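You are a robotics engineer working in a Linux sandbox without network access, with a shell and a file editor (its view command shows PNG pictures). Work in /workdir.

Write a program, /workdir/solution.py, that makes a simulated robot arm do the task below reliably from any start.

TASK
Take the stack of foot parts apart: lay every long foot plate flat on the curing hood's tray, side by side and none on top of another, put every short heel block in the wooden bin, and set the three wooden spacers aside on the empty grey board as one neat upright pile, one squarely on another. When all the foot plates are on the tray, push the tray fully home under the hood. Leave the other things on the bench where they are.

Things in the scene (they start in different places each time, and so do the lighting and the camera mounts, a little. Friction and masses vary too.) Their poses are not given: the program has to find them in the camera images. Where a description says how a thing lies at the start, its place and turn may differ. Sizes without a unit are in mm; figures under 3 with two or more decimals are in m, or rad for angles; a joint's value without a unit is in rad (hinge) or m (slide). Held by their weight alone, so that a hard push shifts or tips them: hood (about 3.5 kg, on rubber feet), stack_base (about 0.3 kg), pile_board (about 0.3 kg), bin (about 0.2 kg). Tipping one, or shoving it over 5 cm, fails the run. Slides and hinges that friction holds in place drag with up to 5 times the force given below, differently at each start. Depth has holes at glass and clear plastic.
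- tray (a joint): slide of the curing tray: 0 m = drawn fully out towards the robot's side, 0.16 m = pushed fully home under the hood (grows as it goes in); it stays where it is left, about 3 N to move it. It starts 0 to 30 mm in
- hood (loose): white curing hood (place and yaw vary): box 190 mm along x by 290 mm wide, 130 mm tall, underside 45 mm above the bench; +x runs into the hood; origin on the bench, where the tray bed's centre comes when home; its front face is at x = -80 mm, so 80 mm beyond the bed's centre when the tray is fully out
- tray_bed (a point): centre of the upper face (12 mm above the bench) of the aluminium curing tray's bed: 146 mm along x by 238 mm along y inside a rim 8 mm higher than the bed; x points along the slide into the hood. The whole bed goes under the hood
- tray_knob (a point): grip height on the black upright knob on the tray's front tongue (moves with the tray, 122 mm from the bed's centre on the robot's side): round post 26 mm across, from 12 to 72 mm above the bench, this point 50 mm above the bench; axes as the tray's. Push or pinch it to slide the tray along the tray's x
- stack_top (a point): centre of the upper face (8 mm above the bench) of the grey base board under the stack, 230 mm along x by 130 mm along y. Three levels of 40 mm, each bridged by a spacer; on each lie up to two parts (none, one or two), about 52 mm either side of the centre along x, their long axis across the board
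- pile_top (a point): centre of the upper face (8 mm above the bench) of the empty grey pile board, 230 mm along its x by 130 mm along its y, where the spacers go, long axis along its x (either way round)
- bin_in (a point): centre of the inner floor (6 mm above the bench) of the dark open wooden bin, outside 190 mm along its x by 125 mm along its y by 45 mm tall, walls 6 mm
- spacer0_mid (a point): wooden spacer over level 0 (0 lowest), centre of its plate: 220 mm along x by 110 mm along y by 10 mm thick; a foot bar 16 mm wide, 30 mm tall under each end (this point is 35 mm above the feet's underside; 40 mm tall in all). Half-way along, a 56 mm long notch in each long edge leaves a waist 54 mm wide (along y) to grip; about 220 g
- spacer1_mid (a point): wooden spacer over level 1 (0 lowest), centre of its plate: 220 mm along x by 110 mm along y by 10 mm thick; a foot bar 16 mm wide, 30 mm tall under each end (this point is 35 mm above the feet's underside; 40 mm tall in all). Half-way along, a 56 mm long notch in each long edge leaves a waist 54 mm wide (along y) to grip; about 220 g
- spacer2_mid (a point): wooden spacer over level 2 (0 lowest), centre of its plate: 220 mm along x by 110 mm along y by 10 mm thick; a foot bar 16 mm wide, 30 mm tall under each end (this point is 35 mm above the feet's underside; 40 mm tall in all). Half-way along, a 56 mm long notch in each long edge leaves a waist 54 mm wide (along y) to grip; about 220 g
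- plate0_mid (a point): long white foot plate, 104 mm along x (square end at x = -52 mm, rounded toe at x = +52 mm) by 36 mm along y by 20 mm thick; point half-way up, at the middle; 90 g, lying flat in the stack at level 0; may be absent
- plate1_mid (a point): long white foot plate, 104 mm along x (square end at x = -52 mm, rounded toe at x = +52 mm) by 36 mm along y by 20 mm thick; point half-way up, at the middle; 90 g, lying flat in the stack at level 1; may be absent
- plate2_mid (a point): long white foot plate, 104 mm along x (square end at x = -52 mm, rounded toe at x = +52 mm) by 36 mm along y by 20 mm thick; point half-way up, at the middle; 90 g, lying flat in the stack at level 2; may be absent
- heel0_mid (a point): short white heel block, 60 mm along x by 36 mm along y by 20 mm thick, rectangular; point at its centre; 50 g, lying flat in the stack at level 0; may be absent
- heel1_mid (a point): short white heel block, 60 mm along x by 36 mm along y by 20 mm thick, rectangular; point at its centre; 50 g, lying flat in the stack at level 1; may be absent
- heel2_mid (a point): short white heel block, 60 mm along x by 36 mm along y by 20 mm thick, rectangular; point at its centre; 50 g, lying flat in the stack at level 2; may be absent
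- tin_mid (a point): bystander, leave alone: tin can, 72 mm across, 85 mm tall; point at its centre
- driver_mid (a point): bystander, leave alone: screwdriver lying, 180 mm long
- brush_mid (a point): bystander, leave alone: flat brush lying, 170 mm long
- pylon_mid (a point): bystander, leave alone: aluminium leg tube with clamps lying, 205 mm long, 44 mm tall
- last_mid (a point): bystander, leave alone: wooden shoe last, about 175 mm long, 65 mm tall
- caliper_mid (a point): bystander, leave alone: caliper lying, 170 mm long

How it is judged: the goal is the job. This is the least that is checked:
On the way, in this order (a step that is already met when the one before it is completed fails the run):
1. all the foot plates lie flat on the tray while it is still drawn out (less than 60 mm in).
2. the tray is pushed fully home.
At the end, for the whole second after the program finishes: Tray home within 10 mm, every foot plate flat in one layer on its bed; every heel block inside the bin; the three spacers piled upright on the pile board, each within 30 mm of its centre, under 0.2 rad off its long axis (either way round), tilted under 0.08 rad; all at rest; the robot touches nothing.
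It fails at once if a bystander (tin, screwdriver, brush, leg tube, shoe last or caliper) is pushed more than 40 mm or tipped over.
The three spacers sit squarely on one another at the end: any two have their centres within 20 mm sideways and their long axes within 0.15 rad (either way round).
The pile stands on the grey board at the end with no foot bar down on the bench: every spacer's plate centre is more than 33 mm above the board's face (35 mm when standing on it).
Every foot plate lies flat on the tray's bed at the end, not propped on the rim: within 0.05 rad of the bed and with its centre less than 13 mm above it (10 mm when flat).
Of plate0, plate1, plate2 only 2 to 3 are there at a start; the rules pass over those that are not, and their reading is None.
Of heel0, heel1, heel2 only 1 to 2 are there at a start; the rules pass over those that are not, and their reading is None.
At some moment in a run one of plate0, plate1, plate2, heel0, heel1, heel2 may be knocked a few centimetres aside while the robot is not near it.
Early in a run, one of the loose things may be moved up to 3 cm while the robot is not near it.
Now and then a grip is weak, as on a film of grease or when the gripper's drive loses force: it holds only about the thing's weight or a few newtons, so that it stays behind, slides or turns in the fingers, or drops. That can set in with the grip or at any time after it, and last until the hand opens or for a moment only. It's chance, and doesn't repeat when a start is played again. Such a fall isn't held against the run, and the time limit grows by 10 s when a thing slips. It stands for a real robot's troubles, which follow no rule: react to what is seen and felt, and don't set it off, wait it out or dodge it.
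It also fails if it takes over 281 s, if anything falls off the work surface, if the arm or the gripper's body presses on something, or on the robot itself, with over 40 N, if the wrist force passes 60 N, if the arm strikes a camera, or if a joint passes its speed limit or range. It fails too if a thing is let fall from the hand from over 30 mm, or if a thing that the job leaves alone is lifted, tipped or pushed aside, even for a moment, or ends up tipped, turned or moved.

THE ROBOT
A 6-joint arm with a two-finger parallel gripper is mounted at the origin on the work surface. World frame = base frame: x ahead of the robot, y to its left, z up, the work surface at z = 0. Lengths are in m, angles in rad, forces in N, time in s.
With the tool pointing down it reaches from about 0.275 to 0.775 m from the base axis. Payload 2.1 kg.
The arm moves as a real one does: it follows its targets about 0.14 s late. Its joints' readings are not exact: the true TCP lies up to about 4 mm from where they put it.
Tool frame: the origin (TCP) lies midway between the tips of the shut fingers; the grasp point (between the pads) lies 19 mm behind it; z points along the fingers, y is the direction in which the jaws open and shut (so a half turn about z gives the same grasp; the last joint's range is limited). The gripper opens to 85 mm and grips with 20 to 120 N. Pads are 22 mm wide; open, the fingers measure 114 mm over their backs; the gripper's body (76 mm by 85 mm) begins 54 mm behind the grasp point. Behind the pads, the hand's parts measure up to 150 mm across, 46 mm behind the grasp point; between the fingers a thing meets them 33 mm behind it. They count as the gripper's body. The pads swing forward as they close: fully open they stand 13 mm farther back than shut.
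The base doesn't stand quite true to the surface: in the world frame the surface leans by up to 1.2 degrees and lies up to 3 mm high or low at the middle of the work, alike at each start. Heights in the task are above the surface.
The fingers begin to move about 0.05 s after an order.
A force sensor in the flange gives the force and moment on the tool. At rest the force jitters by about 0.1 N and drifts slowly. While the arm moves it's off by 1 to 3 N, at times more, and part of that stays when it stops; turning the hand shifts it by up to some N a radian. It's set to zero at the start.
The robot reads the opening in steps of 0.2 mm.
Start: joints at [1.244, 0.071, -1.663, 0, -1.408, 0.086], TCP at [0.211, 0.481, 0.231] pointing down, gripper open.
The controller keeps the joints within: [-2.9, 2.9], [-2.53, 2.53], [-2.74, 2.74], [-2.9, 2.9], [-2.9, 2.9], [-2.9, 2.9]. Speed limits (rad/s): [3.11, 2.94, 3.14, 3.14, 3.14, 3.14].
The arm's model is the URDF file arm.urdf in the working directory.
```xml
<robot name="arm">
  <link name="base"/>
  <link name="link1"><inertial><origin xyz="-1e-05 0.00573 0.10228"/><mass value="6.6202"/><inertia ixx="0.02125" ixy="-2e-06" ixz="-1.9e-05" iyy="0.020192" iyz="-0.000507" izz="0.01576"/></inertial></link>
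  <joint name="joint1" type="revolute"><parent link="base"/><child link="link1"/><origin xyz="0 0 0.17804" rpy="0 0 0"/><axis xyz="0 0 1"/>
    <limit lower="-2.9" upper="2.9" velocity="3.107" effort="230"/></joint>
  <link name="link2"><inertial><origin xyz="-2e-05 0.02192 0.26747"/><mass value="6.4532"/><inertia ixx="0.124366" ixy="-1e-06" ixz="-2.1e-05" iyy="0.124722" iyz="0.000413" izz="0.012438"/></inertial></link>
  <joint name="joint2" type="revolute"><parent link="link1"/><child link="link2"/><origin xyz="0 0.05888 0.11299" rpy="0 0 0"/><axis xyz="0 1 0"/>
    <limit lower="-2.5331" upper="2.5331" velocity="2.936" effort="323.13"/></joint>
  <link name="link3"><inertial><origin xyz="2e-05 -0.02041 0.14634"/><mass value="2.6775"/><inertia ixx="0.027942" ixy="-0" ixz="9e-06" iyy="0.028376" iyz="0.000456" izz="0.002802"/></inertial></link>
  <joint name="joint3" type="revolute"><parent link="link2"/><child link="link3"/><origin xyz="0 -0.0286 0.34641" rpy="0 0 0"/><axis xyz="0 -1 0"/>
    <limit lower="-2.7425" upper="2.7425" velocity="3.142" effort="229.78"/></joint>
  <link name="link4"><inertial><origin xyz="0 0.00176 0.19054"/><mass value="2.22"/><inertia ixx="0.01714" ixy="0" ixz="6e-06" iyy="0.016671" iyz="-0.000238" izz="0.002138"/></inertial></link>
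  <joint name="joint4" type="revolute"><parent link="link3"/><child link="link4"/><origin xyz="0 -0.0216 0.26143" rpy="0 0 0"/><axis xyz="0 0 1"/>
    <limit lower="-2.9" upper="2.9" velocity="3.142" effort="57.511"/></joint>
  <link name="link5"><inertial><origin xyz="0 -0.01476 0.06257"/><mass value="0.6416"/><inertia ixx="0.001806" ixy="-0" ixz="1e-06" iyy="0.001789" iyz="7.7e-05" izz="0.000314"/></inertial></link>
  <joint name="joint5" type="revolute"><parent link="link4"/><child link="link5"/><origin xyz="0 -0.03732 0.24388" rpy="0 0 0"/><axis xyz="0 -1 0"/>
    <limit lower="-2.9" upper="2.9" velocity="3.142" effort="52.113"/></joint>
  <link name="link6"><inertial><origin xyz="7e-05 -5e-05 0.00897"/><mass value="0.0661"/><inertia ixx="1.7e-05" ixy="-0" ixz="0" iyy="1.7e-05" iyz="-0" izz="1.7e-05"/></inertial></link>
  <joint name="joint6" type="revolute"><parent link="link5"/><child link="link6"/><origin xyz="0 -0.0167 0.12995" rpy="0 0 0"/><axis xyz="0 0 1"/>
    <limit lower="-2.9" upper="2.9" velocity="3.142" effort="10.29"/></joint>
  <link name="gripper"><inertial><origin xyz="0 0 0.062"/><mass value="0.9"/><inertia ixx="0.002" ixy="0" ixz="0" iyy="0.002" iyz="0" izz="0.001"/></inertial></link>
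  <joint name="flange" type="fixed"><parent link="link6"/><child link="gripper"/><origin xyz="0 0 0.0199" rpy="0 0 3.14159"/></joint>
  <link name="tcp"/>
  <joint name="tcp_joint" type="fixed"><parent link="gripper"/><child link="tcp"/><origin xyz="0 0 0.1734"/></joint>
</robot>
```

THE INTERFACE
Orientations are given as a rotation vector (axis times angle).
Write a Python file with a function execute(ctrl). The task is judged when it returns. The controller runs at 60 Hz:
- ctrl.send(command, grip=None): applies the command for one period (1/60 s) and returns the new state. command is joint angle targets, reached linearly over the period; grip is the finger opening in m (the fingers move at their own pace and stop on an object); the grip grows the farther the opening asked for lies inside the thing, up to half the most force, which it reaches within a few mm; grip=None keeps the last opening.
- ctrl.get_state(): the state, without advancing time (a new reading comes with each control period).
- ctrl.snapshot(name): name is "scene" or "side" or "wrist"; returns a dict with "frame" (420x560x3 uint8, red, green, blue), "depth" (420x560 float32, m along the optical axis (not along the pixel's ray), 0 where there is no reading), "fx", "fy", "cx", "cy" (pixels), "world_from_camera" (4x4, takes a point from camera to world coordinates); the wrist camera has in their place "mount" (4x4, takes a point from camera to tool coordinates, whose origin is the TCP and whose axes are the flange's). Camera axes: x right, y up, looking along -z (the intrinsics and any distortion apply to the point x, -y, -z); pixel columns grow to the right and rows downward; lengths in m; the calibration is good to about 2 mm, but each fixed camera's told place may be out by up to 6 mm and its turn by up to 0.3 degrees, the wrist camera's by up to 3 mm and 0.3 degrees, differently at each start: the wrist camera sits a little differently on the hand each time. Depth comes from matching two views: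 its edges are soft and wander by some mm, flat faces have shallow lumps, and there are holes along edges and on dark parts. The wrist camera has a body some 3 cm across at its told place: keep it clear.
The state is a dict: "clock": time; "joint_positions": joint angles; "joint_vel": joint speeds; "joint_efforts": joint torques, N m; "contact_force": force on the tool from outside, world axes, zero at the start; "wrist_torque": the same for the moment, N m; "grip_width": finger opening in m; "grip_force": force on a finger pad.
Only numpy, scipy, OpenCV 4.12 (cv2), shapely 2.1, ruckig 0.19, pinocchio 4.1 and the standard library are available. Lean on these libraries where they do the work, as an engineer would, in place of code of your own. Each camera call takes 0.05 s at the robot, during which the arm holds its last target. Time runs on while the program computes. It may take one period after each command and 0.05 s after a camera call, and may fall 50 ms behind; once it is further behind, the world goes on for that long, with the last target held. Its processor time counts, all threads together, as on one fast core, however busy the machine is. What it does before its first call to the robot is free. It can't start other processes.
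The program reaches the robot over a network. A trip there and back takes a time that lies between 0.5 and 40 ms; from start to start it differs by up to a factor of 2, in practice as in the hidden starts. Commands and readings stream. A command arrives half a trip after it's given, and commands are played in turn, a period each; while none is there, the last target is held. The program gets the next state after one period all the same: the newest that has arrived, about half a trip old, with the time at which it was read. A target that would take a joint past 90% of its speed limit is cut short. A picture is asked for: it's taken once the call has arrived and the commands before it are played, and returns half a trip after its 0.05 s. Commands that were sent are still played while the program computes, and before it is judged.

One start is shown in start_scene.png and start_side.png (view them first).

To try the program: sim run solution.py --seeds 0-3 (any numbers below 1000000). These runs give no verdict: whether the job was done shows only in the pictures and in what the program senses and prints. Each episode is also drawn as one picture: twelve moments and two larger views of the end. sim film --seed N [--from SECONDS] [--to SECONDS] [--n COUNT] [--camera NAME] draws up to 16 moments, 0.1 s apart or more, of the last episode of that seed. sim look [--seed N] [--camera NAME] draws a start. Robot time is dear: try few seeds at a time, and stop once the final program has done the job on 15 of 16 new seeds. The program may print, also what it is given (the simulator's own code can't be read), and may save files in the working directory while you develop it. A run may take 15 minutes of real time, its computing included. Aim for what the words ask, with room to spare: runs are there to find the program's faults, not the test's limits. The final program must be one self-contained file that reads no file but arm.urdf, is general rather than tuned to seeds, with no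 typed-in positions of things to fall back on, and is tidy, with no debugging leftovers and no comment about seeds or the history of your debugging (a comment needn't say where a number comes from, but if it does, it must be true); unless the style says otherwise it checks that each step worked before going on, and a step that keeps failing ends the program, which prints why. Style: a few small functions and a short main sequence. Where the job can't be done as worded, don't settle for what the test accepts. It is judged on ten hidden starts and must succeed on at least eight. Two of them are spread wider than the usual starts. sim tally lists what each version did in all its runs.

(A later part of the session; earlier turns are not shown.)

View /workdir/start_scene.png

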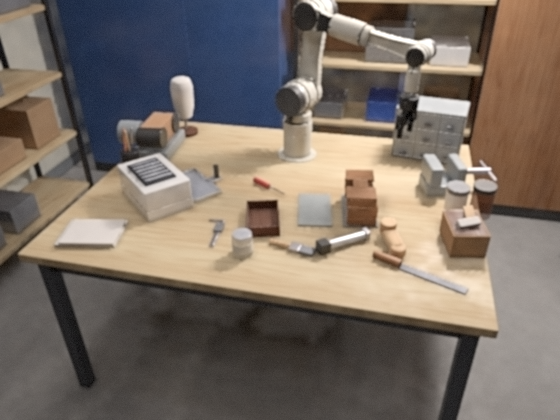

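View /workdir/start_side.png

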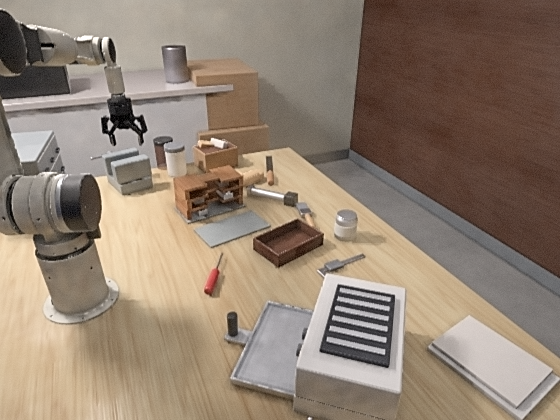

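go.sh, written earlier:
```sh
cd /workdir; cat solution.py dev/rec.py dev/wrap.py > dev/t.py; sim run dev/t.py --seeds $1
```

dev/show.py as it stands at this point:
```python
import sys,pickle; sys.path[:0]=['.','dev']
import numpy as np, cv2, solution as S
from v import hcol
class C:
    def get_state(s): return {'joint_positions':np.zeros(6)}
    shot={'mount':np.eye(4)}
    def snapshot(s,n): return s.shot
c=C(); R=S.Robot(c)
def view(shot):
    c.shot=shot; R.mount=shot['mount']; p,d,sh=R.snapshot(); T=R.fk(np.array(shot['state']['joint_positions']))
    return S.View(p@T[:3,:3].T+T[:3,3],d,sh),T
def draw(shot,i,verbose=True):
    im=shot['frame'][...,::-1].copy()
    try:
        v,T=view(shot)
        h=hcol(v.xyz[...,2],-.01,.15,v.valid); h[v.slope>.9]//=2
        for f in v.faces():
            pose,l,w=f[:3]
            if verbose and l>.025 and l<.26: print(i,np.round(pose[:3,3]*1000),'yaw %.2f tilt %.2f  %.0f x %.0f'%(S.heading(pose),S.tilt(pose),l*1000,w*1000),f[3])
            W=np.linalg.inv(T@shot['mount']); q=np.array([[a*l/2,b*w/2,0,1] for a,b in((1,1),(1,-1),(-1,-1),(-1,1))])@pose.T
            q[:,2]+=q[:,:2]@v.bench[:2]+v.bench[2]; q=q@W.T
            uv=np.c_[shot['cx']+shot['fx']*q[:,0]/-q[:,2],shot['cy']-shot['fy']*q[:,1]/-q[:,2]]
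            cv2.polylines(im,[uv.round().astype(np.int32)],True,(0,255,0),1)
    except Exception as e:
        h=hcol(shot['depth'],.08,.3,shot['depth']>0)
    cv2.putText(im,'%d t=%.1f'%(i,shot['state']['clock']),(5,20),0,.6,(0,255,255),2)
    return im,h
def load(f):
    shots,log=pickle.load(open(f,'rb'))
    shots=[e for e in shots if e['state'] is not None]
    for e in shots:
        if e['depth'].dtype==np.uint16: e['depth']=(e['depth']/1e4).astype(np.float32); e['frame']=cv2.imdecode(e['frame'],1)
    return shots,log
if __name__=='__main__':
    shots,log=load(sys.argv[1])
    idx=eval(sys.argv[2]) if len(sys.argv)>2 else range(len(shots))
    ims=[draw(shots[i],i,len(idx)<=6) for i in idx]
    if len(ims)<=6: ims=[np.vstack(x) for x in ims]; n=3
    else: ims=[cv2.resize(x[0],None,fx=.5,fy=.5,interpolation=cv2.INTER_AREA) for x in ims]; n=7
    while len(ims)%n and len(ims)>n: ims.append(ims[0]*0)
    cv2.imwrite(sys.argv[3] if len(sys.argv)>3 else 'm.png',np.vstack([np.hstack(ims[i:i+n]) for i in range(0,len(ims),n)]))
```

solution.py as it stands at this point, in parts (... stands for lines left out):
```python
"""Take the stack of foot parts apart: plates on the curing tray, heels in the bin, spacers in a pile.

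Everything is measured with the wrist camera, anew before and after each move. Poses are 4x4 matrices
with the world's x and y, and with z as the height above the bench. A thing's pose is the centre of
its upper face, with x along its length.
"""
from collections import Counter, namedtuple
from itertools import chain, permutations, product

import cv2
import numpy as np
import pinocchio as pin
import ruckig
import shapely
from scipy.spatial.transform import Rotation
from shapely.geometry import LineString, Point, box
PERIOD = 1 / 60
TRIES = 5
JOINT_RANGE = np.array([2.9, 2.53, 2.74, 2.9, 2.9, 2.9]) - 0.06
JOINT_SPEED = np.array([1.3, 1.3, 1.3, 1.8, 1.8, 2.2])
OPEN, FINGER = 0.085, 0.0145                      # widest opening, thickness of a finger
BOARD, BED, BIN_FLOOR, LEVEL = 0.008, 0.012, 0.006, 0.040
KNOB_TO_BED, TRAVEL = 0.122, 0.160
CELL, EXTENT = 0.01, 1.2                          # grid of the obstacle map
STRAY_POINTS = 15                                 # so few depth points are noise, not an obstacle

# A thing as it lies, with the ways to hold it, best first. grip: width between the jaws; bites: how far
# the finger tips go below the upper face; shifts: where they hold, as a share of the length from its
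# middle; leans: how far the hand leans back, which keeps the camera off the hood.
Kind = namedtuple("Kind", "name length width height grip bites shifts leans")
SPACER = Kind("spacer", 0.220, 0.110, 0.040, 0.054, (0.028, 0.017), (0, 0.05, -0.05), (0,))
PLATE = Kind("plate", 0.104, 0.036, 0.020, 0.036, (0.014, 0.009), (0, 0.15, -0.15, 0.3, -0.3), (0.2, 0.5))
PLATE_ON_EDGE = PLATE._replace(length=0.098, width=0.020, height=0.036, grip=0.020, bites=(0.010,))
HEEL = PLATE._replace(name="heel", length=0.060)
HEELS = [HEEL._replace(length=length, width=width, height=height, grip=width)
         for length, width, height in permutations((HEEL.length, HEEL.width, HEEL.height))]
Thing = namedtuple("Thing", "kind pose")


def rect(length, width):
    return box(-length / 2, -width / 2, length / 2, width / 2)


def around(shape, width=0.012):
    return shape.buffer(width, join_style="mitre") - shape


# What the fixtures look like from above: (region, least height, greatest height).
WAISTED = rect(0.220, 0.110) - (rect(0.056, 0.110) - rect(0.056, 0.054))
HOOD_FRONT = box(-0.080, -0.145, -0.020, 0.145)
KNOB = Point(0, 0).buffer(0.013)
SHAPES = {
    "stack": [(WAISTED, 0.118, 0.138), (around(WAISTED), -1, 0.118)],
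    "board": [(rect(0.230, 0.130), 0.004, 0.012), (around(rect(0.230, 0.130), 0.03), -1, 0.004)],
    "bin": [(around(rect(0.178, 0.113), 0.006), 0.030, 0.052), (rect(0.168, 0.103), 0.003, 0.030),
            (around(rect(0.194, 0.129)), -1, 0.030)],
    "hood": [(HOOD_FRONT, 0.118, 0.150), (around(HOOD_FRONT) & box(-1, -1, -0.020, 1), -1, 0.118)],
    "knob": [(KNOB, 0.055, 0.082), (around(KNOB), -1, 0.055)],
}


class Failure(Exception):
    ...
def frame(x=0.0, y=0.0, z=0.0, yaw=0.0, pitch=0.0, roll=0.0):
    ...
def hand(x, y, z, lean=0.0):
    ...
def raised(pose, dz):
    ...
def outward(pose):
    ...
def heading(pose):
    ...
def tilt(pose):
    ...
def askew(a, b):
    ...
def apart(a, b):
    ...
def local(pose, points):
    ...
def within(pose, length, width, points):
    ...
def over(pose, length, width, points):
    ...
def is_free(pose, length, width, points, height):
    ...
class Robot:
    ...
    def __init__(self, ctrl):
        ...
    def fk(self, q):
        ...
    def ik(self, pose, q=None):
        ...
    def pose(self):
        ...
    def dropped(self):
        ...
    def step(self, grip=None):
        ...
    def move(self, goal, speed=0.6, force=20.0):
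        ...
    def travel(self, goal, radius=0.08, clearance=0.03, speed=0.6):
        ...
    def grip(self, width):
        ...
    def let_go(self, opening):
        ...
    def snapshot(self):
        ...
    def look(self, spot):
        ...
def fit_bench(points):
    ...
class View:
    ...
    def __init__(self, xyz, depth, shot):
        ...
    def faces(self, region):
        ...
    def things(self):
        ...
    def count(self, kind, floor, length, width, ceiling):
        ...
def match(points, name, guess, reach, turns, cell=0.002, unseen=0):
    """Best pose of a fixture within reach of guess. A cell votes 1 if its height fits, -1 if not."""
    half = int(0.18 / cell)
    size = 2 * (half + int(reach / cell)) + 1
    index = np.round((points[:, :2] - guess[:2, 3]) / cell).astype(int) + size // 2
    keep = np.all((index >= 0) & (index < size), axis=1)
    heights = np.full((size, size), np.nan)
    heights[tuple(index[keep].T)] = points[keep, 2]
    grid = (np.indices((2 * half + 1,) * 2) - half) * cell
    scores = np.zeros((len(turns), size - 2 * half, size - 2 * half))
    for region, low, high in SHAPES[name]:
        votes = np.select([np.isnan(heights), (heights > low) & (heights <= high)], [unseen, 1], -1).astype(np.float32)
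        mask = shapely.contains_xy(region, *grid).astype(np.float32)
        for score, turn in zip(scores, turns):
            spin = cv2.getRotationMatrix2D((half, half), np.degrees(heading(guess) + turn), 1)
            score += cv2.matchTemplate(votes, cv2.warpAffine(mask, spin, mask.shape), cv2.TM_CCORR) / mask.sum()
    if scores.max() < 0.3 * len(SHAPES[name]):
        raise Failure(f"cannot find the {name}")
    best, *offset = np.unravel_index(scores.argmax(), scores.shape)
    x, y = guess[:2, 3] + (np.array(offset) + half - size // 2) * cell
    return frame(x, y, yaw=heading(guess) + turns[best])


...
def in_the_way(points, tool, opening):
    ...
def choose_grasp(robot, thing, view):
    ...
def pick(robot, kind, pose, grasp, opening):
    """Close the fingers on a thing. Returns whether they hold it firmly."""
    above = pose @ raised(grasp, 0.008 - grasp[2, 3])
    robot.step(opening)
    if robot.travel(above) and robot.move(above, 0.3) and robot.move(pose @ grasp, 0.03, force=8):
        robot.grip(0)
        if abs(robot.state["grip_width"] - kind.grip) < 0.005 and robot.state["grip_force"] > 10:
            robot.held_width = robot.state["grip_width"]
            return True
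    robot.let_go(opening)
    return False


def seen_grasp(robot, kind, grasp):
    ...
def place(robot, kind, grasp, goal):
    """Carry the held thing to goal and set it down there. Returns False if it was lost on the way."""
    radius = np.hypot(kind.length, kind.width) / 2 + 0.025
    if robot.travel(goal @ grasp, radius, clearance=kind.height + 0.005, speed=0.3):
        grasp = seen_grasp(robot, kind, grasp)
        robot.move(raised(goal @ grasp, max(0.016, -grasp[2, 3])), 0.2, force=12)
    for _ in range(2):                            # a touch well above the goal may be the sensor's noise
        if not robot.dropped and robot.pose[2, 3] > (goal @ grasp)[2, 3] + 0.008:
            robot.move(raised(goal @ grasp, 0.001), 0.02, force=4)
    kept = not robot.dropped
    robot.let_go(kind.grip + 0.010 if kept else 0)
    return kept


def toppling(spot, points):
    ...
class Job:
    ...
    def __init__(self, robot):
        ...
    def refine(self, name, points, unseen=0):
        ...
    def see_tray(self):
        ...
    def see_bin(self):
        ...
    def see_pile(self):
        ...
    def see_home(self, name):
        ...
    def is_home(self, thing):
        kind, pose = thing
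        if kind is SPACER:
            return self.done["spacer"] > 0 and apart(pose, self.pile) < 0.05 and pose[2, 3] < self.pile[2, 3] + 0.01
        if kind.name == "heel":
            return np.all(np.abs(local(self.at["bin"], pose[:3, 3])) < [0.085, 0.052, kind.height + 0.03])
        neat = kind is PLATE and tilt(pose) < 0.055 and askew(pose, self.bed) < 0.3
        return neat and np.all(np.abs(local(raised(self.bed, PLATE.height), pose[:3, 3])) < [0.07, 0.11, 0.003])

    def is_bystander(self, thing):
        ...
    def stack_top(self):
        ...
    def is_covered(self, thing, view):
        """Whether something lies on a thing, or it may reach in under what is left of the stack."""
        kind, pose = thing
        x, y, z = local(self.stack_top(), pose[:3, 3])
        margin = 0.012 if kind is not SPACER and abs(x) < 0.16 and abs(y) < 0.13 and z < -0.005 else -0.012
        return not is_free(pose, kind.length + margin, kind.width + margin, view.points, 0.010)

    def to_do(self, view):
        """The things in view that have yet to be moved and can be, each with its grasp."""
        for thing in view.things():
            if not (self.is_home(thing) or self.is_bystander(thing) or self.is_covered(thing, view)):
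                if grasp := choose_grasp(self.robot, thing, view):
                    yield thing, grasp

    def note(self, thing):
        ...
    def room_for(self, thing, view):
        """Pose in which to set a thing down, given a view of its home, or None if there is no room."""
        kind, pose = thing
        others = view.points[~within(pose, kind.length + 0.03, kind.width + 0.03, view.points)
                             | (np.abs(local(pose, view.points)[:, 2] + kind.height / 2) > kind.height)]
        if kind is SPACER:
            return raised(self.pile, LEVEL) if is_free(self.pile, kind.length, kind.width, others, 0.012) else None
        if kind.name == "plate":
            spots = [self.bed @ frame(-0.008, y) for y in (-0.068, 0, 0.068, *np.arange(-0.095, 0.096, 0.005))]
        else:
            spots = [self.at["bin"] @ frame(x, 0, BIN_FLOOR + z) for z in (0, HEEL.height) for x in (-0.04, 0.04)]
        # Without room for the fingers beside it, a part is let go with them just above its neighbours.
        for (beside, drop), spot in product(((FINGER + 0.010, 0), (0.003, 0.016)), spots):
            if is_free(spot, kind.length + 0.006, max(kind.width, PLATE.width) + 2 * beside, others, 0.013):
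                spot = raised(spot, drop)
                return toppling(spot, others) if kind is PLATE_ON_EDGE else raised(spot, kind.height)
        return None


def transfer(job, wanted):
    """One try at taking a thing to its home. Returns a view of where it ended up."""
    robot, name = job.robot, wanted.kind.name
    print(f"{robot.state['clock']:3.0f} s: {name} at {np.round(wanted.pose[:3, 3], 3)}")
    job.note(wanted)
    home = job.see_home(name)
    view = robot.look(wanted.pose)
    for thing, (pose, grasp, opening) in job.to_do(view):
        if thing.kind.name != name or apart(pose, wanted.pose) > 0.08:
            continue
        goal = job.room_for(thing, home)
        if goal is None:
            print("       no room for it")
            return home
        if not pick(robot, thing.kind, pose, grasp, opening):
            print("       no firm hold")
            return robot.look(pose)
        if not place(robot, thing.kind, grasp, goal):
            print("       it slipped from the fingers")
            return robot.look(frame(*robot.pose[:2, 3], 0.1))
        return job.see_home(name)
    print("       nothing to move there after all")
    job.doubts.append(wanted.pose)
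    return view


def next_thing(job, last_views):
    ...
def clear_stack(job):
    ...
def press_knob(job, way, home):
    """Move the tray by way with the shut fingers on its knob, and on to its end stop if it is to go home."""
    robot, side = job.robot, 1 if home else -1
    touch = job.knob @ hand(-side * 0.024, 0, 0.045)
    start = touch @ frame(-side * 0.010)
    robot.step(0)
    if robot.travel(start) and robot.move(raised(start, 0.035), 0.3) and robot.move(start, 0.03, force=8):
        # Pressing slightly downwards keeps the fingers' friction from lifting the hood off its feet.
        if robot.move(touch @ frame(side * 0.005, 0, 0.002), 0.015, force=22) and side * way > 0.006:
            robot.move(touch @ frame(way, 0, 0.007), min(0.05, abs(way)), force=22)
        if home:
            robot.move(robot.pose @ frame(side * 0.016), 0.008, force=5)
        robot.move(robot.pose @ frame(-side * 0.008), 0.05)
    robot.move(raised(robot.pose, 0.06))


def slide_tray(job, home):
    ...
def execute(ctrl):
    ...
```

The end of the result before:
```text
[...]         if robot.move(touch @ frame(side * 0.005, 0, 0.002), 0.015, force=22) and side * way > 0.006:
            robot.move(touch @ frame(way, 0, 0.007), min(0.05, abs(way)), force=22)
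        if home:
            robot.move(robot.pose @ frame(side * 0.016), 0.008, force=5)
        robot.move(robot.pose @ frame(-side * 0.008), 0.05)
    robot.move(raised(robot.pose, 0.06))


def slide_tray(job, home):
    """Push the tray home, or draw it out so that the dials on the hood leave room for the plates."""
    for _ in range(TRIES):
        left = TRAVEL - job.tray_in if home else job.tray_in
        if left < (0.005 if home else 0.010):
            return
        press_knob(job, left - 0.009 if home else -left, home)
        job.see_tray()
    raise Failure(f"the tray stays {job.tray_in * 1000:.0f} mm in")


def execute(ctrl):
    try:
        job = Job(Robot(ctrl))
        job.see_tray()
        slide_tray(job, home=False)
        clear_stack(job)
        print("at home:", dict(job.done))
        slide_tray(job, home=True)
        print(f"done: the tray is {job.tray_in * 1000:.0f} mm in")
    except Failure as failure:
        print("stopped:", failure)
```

```bash
cd /workdir; python3 - <<'E'
s=open('solution.py').read()
i=s.index('        others = view.points[~within'); j=s.index('        if kind.name == "plate":\n            spots')
s=s[:i]+'''        if kind is SPACER:
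            free = apart(pose, self.pile) < 0.15 or is_free(self.pile, kind.length, kind.width, view.points, 0.012)
            return raised(self.pile, LEVEL) if free else None
        others = view.points[~within(pose, kind.length + 0.016, kind.width + 0.016, view.points)]
'''+s[j:]
open('solution.py','w').write(s)
E
sed -i 's/for f in v.faces():/for f in v.faces(v.valid):/; s/,f\[3\])/)/' dev/show.py
cat > dev/reg.py <<'E'
import sys,glob; sys.path[:0]=['.','dev']
from show import *
import v3
from multiprocessing import Pool
cv2.setNumThreads(1)
def run(f):
    out=[]; n=0
    for i,s in enumerate(load(f)[0]):
        if s['state']['grip_width']<.08: continue
        v,T=view(s); c.shot=s; p,d,sh=R.snapshot(); o=v3.View(p@T[:3,:3].T+T[:3,3],d,sh); cam=T@s['mount']
        new=list(v.things()); old=[t for t in o.things() if t.kind.name!='heel' or t.kind.length>.05]; n+=len(new)
        for a,b,tag in((old,new,'lost'),([t for t in new if t.kind.length>t.kind.width],o.things(),'new')):
            for t in a:
                if not any(u.kind.name==t.kind.name and S.apart(u.pose,t.pose)<.004 for u in b) and S.apart(cam,t.pose)<.15: out.append((i,tag,t.kind[:3],np.round(t.pose[:3,3]*1e3).tolist()))
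    return f,n,out
for r in Pool(4).map(run,sorted(glob.glob('data/run_1[89][6-9]*.pkl')+glob.glob('data/run_19[23]*.pkl'))): print(*r)
E
python3 dev/reg.py
```

```text
data/run_1884500.pkl 3 []
data/run_1891307.pkl 65 [(29, 'new', ('heel', 0.06, 0.036), [590.0, -120.0, 26.0]), (30, 'new', ('spacer', 0.22, 0.11), [386.0, 398.0, 48.0])]
data/run_1892434.pkl 89 [(13, 'new', ('spacer', 0.22, 0.11), [434.0, 361.0, 48.0]), (16, 'new', ('spacer', 0.22, 0.11), [434.0, 362.0, 88.0]), (18, 'new', ('heel', 0.06, 0.036), [746.0, 176.0, 17.0]), (22, 'new', ('spacer', 0.22, 0.11), [434.0, 363.0, 88.0])]
data/run_1894852.pkl 105 [(5, 'new', ('heel', 0.06, 0.036), [452.0, -206.0, 17.0]), (19, 'new', ('spacer', 0.22, 0.11), [521.0, -89.0, 88.0]), (21, 'new', ('spacer', 0.22, 0.11), [498.0, 284.0, 48.0]), (22, 'new', ('spacer', 0.22, 0.11), [518.0, -88.0, 88.0]), (39, 'new', ('spacer', 0.22, 0.11), [496.0, 285.0, 128.0])]
data/run_1928149.pkl 78 [(47, 'new', ('plate', 0.104, 0.036), [349.0, -438.0, 32.0]), (47, 'new', ('plate', 0.104, 0.036), [389.0, -384.0, 32.0])]
data/run_1937351.pkl 192 [(6, 'new', ('spacer', 0.22, 0.11), [579.0, 256.0, 128.0]), (8, 'new', ('spacer', 0.22, 0.11), [580.0, 257.0, 128.0]), (10, 'new', ('spacer', 0.22, 0.11), [469.0, 442.0, 48.0]), (24, 'new', ('spacer', 0.22, 0.11), [581.0, 254.0, 88.0]), (26, 'new', ('spacer', 0.22, 0.11), [583.0, 254.0, 88.0]), (33, 'new', ('heel', 0.06, 0.036), [637.0, 347.0, 25.0]), (34, 'new', ('heel', 0.06, 0.036), [638.0, 347.0, 25.0]), (36, 'new', ('heel', 0.06, 0.036), [636.0, 347.0, 25.0]), (39, 'new', ('heel', 0.06, 0.036), [637.0, 347.0, 25.0]), (39, 'new', ('spacer', 0.22, 0.11), [579.0, 256.0, 48.0]), (41, 'new', ('heel', 0.06, 0.036), [636.0, 347.0, 25.0]), (41, 'new', ('spacer', 0.22, 0.11), [580.0, 256.0, 48.0]), (52, 'new', ('heel', 0.06, 0.036), [637.0, 344.0, 25.0]), (59, 'new', ('heel', 0.06, 0.036), [637.0, 345.0, 25.0])]
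data/run_1972667.pkl 48 [(24, 'new', ('spacer', 0.22, 0.11), [557.0, 310.0, 87.0])]
data/run_1973338.pkl 76 [(44, 'new', ('plate', 0.104, 0.036), [377.0, -392.0, 32.0]), (44, 'new', ('plate', 0.104, 0.036), [428.0, -329.0, 32.0])]
data/run_1976117.pkl 81 [(12, 'new', ('spacer', 0.22, 0.11), [394.0, 455.0, 48.0])]
data/run_1979156.pkl 128 [(39, 'new', ('spacer', 0.22, 0.11), [454.0, 452.0, 88.0]), (42, 'new', ('spacer', 0.22, 0.11), [456.0, 449.0, 128.0])]
```

```bash
cd /workdir; time sim run solution.py --seeds 100-107 > log5.txt; grep -v -E "printed|drawn" log5.txt | sed 's/(forces smoothed.*limit)//'
```

```text
seed 100: ran (99.94 s, 2.07 s of it while the program computed)
  peaks : {'wrist_N': 24.08, 'joint_speed': 0.68}
      9 s: spacer at [0.544 0.163 0.128]
     24 s: spacer at [0.546 0.161 0.088]
     37 s: plate at [0.496 0.144 0.068]
     54 s: spacer at [0.547 0.162 0.048]
     64 s: spacer at [0.546 0.163 0.048]
     72 s: spacer at [0.547 0.163 0.048]
     81 s: spacer at [0.547 0.162 0.048]
     90 s: spacer at [0.55  0.164 0.048]
    stopped: the spacer is still not at home after 5 tries
seed 101: ran (180.76 s, 5.1 s of it while the program computed)
  peaks : {'wrist_N': 19.93, 'joint_speed': 0.67}
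     18 s: spacer at [0.456 0.385 0.128]
     32 s: heel at [0.503 0.396 0.108]
     49 s: plate at [0.402 0.373 0.108]
     69 s: spacer at [0.454 0.384 0.088]
           it slipped from the fingers
     77 s: spacer at [0.454 0.383 0.088]
     90 s: plate at [0.463 0.382 0.068]
    109 s: heel at [0.403 0.371 0.068]
    126 s: spacer at [0.454 0.384 0.048]
    139 s: plate at [0.405 0.365 0.028]
    at home: {'plate': 3, 'spacer': 3, 'heel': 2}
    done: the tray is 160 mm in
seed 102: ran (149.25 s, 4.22 s of it while the program computed)
  peaks : {'wrist_N': 11.68, 'joint_speed': 0.68}
     17 s: spacer at [0.564 0.155 0.128]
     31 s: heel at [0.516 0.136 0.108]
     47 s: plate at [0.631 0.187 0.108]
     65 s: spacer at [0.564 0.155 0.088]
     78 s: plate at [0.513 0.134 0.068]
     96 s: spacer at [0.562 0.15  0.048]
    109 s: plate at [0.517 0.132 0.028]
    at home: {'plate': 3, 'spacer': 3, 'heel': 1}
    done: the tray is 160 mm in
seed 103: ran (156.95 s, 4.88 s of it while the program computed)
  peaks : {'wrist_N': 20.1, 'joint_speed': 0.67}
     17 s: spacer at [ 0.589 -0.055  0.128]
     31 s: plate at [ 0.637 -0.043  0.108]
     48 s: heel at [ 0.539 -0.074  0.108]
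     64 s: spacer at [ 0.589 -0.055  0.088]
     78 s: plate at [ 0.639 -0.042  0.068]
     92 s: heel at [ 0.554 -0.115  0.068]
    110 s: spacer at [ 0.587 -0.06   0.048]
           it slipped from the fingers
    118 s: spacer at [ 0.587 -0.059  0.048]
    at home: {'plate': 2, 'spacer': 3, 'heel': 2}
    done: the tray is 160 mm in
seed 104: ran (165.96 s, 5.29 s of it while the program computed)
  peaks : {'wrist_N': 22.04, 'joint_speed': 0.68}
      9 s: spacer at [ 0.637 -0.023  0.128]
           it slipped from the fingers
     18 s: spacer at [ 0.636 -0.022  0.128]
     35 s: plate at [ 0.693 -0.018  0.108]
           it slipped from the fingers
     45 s: plate at [ 0.692 -0.018  0.108]
     61 s: heel at [ 0.589 -0.033  0.108]
     77 s: spacer at [ 0.643 -0.025  0.088]
     93 s: heel at [ 0.693 -0.016  0.068]
    109 s: spacer at [ 0.642 -0.024  0.048]
    125 s: plate at [ 0.719 -0.028  0.028]
    at home: {'plate': 2, 'spacer': 3, 'heel': 2}
    done: the tray is 160 mm in
seed 105: ran (164.62 s, 4.85 s of it while the program computed)
  peaks : {'wrist_N': 14.3, 'joint_speed': 0.67}
      9 s: spacer at [0.487 0.298 0.127]
     26 s: plate at [0.536 0.297 0.107]
     45 s: heel at [0.433 0.297 0.107]
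     60 s: spacer at [0.486 0.303 0.087]
     76 s: plate at [0.432 0.3   0.067]
     95 s: spacer at [0.485 0.299 0.048]
    109 s: plate at [0.429 0.294 0.028]
    127 s: heel at [0.536 0.303 0.028]
    at home: {'plate': 3, 'spacer': 3, 'heel': 2}
    done: the tray is 160 mm in
seed 106: ran (92.94 s, 2.88 s of it while the program computed)
  peaks : {'wrist_N': 28.55, 'joint_speed': 0.68}
     18 s: spacer at [0.555 0.183 0.128]
           it slipped from the fingers
     27 s: spacer at [0.554 0.185 0.128]
     40 s: plate at [0.502 0.177 0.108]
     59 s: spacer at [0.556 0.184 0.088]
     69 s: spacer at [0.553 0.183 0.088]
    stopped: not at home, and not to be seen or grasped: {'plate': 1, 'spacer': 1, 'heel': 1}
seed 107: ran (180.25 s, 5.08 s of it while the program computed)
  peaks : {'wrist_N': 21.61, 'joint_speed': 0.68}
     18 s: spacer at [0.504 0.387 0.128]
     32 s: plate at [0.461 0.351 0.108]
     51 s: spacer at [0.504 0.383 0.088]
     64 s: heel at [0.466 0.347 0.068]
     81 s: plate at [0.561 0.434 0.068]
    100 s: spacer at [0.502 0.383 0.048]
           it slipped from the fingers
    109 s: spacer at [0.502 0.384 0.048]
    121 s: plate at [0.544 0.414 0.028]
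    140 s: heel at [0.465 0.351 0.028]
    at home: {'plate': 3, 'spacer': 3, 'heel': 2}
    done: the tray is 160 mm in
8 run

real	6m48.901s
user	0m0.017s
sys	0m0.017s
```

```bash
cd /workdir; sim film --seed 100 --from 57 --to 64.5 --n 16 --camera wrist; cp $(ls -t pics/part* | head -1) m.png; sim film --seed 106 --from 63 --to 82 --n 16 --camera wrist; cp $(ls -t pics/part* | head -1) m2.png
```

View /workdir/m.png

View /workdir/m2.png

```text
picture: /workdir/pics/part_5_100.png
picture: /workdir/pics/part_6_106.png
```

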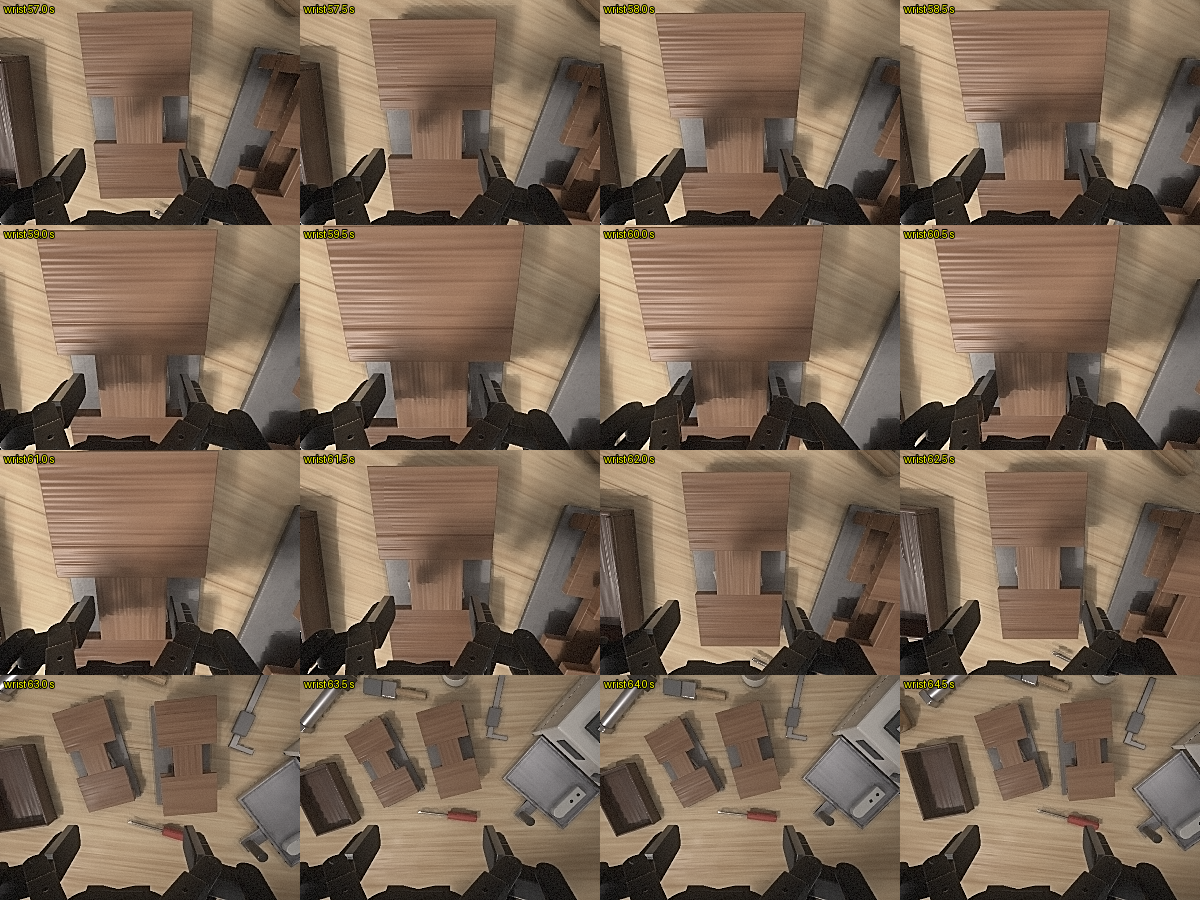

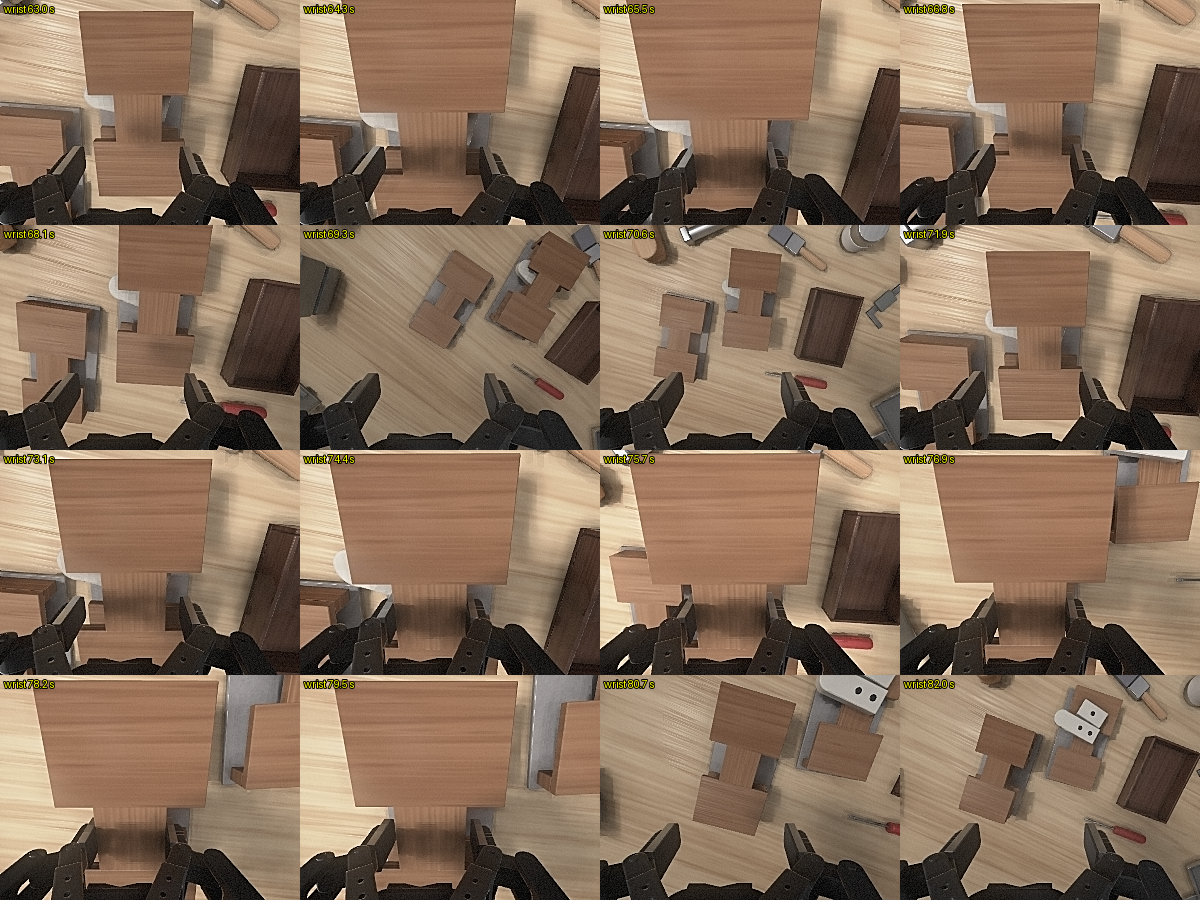

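```bash
cd /workdir; python3 - <<'E'
s=open('solution.py').read()
def rep(a,b):
    global s
    assert s.count(a)==1,(a,s.count(a)); s=s.replace(a,b)
def block(a,b,new):
    global s
    i=s.index(a); j=s.index(b,i); s=s[:i]+new+s[j:]
rep("(0.028, 0.017)","(0.021, 0.016)")
rep('''            robot.held_width = robot.state["grip_width"]
''','''            robot.held_width = robot.state["grip_width"]
            robot.move(raised(robot.pose, 0.004), force=np.inf)     # the closing pads have loaded the wrist
''')
block('    if robot.travel(goal @ grasp, radius','    kept = not','''    if not robot.dropped and robot.travel(goal @ grasp, radius, clearance=kind.height + 0.005, speed=0.3):
        down = goal @ seen_grasp(robot, kind, grasp)
        robot.move(raised(down, max(0.016, -grasp[2, 3])), 0.2, force=12)
    else:                                         # held up on the way: set it down where it is
        down = raised(robot.pose, kind.height + grasp[2, 3] - robot.pose[2, 3])
    for _ in range(2):                            # a touch well above the goal may be the sensor's noise
        if not robot.dropped and robot.pose[2, 3] > down[2, 3] + 0.008:
            robot.move(raised(down, 0.001), 0.02, force=4)
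''')
rep('''    kept = not robot.dropped
    robot.let_go(kind.grip + 0.010 if kept else 0)
    return kept
''','''    arrived = not robot.dropped and apart(robot.pose, goal @ grasp) < 0.02
    robot.let_go(0 if robot.dropped else kind.grip + 0.010)
    return arrived
''')
rep("Returns False if it was lost on the way.","Returns whether it got there.")
rep('"       it slipped from the fingers"','"       it slipped or caught on the way"')
rep("robot.move(robot.pose @ frame(-side * 0.008), 0.05)","robot.move(robot.pose @ frame(-side * 0.008), 0.05, force=np.inf)")
rep("# What the fixtures look like from above: (region, least height, greatest height).","# Shapes as seen from above: (region, least height, greatest height). A part's is over what it lies on.")
rep('''(around(KNOB), -1, 0.055)],
''','''(around(KNOB), -1, 0.055)],
    "plate": [(rect(0.100, 0.036), 0.014, 0.026), (around(rect(0.104, 0.036), 0.008), -1, 0.014)],
    "heel": [(rect(0.060, 0.036), 0.014, 0.026), (around(rect(0.060, 0.036), 0.008), -1, 0.014)],
''')
rep("Best pose of a fixture within","Best pose of a shape within")
rep('''    def to_do(self, view):''','''    def touching_parts(self, view):
        """A plate and a heel that were knocked together on the stack show as one face: fit their shapes."""
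        top = self.stack_top()
        if view.count(HEEL, top, 0.26, 0.17, HEEL.height + 0.005) < 3:
            return
        points = view.points - [0, 0, top[2, 3]]
        with suppress(Failure):
            for kind in (PLATE, HEEL):
                pose = match(points, kind.name, top, 0.12, np.arange(0, np.pi, 0.04))
                points = points[~within(pose, kind.length + 0.006, kind.width + 0.004, points)]
                pose = raised(pose, top[2, 3] + kind.height)
                yield Thing(kind, pose)
            yield Thing(HEEL_CROSSWISE, pose @ frame(yaw=np.pi / 2))

    def to_do(self, view):''')
rep('''        for thing in view.things():
            if not (self.is_home''','''        for thing in chain(view.things(), self.touching_parts(view)):
            if not (self.is_home''')
rep("from itertools","from contextlib import suppress\nfrom itertools")
rep("Thing = namedtuple","HEEL_CROSSWISE = HEEL._replace(length=HEEL.width, width=HEEL.length, grip=HEEL.length)\nThing = namedtuple")
open('solution.py','w').write(s)
E
cp solution.py dev/v5.py; sh dev/go.sh 106 > log6.txt & sleep 3; cat solution.py dev/rec.py dev/wrap.py > dev/t2.py; sim run dev/t2.py --seeds 100 > log7.txt; wait; cat log6.txt log7.txt
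```

```text
seed 106: ran (148.49 s, 6.3 s of it while the program computed)
  peaks (forces smoothed over 0.04 s; joint_speed as a share of its limit): {'wrist_N': 24.96, 'joint_speed': 0.68}
  printed:
     18 s: spacer at [0.555 0.183 0.128]
     31 s: plate at [0.502 0.176 0.108]
           it slipped or caught on the way
     43 s: plate at [0.503 0.178 0.108]
     62 s: spacer at [0.556 0.183 0.088]
     75 s: heel at [0.608 0.197 0.068]
     92 s: plate at [0.569 0.202 0.068]
    111 s: spacer at [0.556 0.184 0.048]
    at home: {'plate': 2, 'spacer': 3, 'heel': 1}
    done: the tray is 160 mm in
    saved data/run_2065834.pkl
seed 106 drawn, picture: /workdir/pics/film_27_106.png
1 run
seed 100: ran (123.37 s, 3.69 s of it while the program computed)
  peaks (forces smoothed over 0.04 s; joint_speed as a share of its limit): {'wrist_N': 23.8, 'joint_speed': 0.68}
  printed:
      9 s: spacer at [0.543 0.162 0.128]
     24 s: spacer at [0.547 0.161 0.088]
     36 s: plate at [0.495 0.144 0.068]
     54 s: spacer at [0.547 0.163 0.048]
     66 s: plate at [0.594 0.186 0.028]
     84 s: heel at [0.532 0.152 0.028]
    at home: {'plate': 2, 'spacer': 3, 'heel': 1}
    done: the tray is 159 mm in
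    saved data/run_2063090.pkl
seed 100 drawn, picture: /workdir/pics/film_28_100.png
1 run
```

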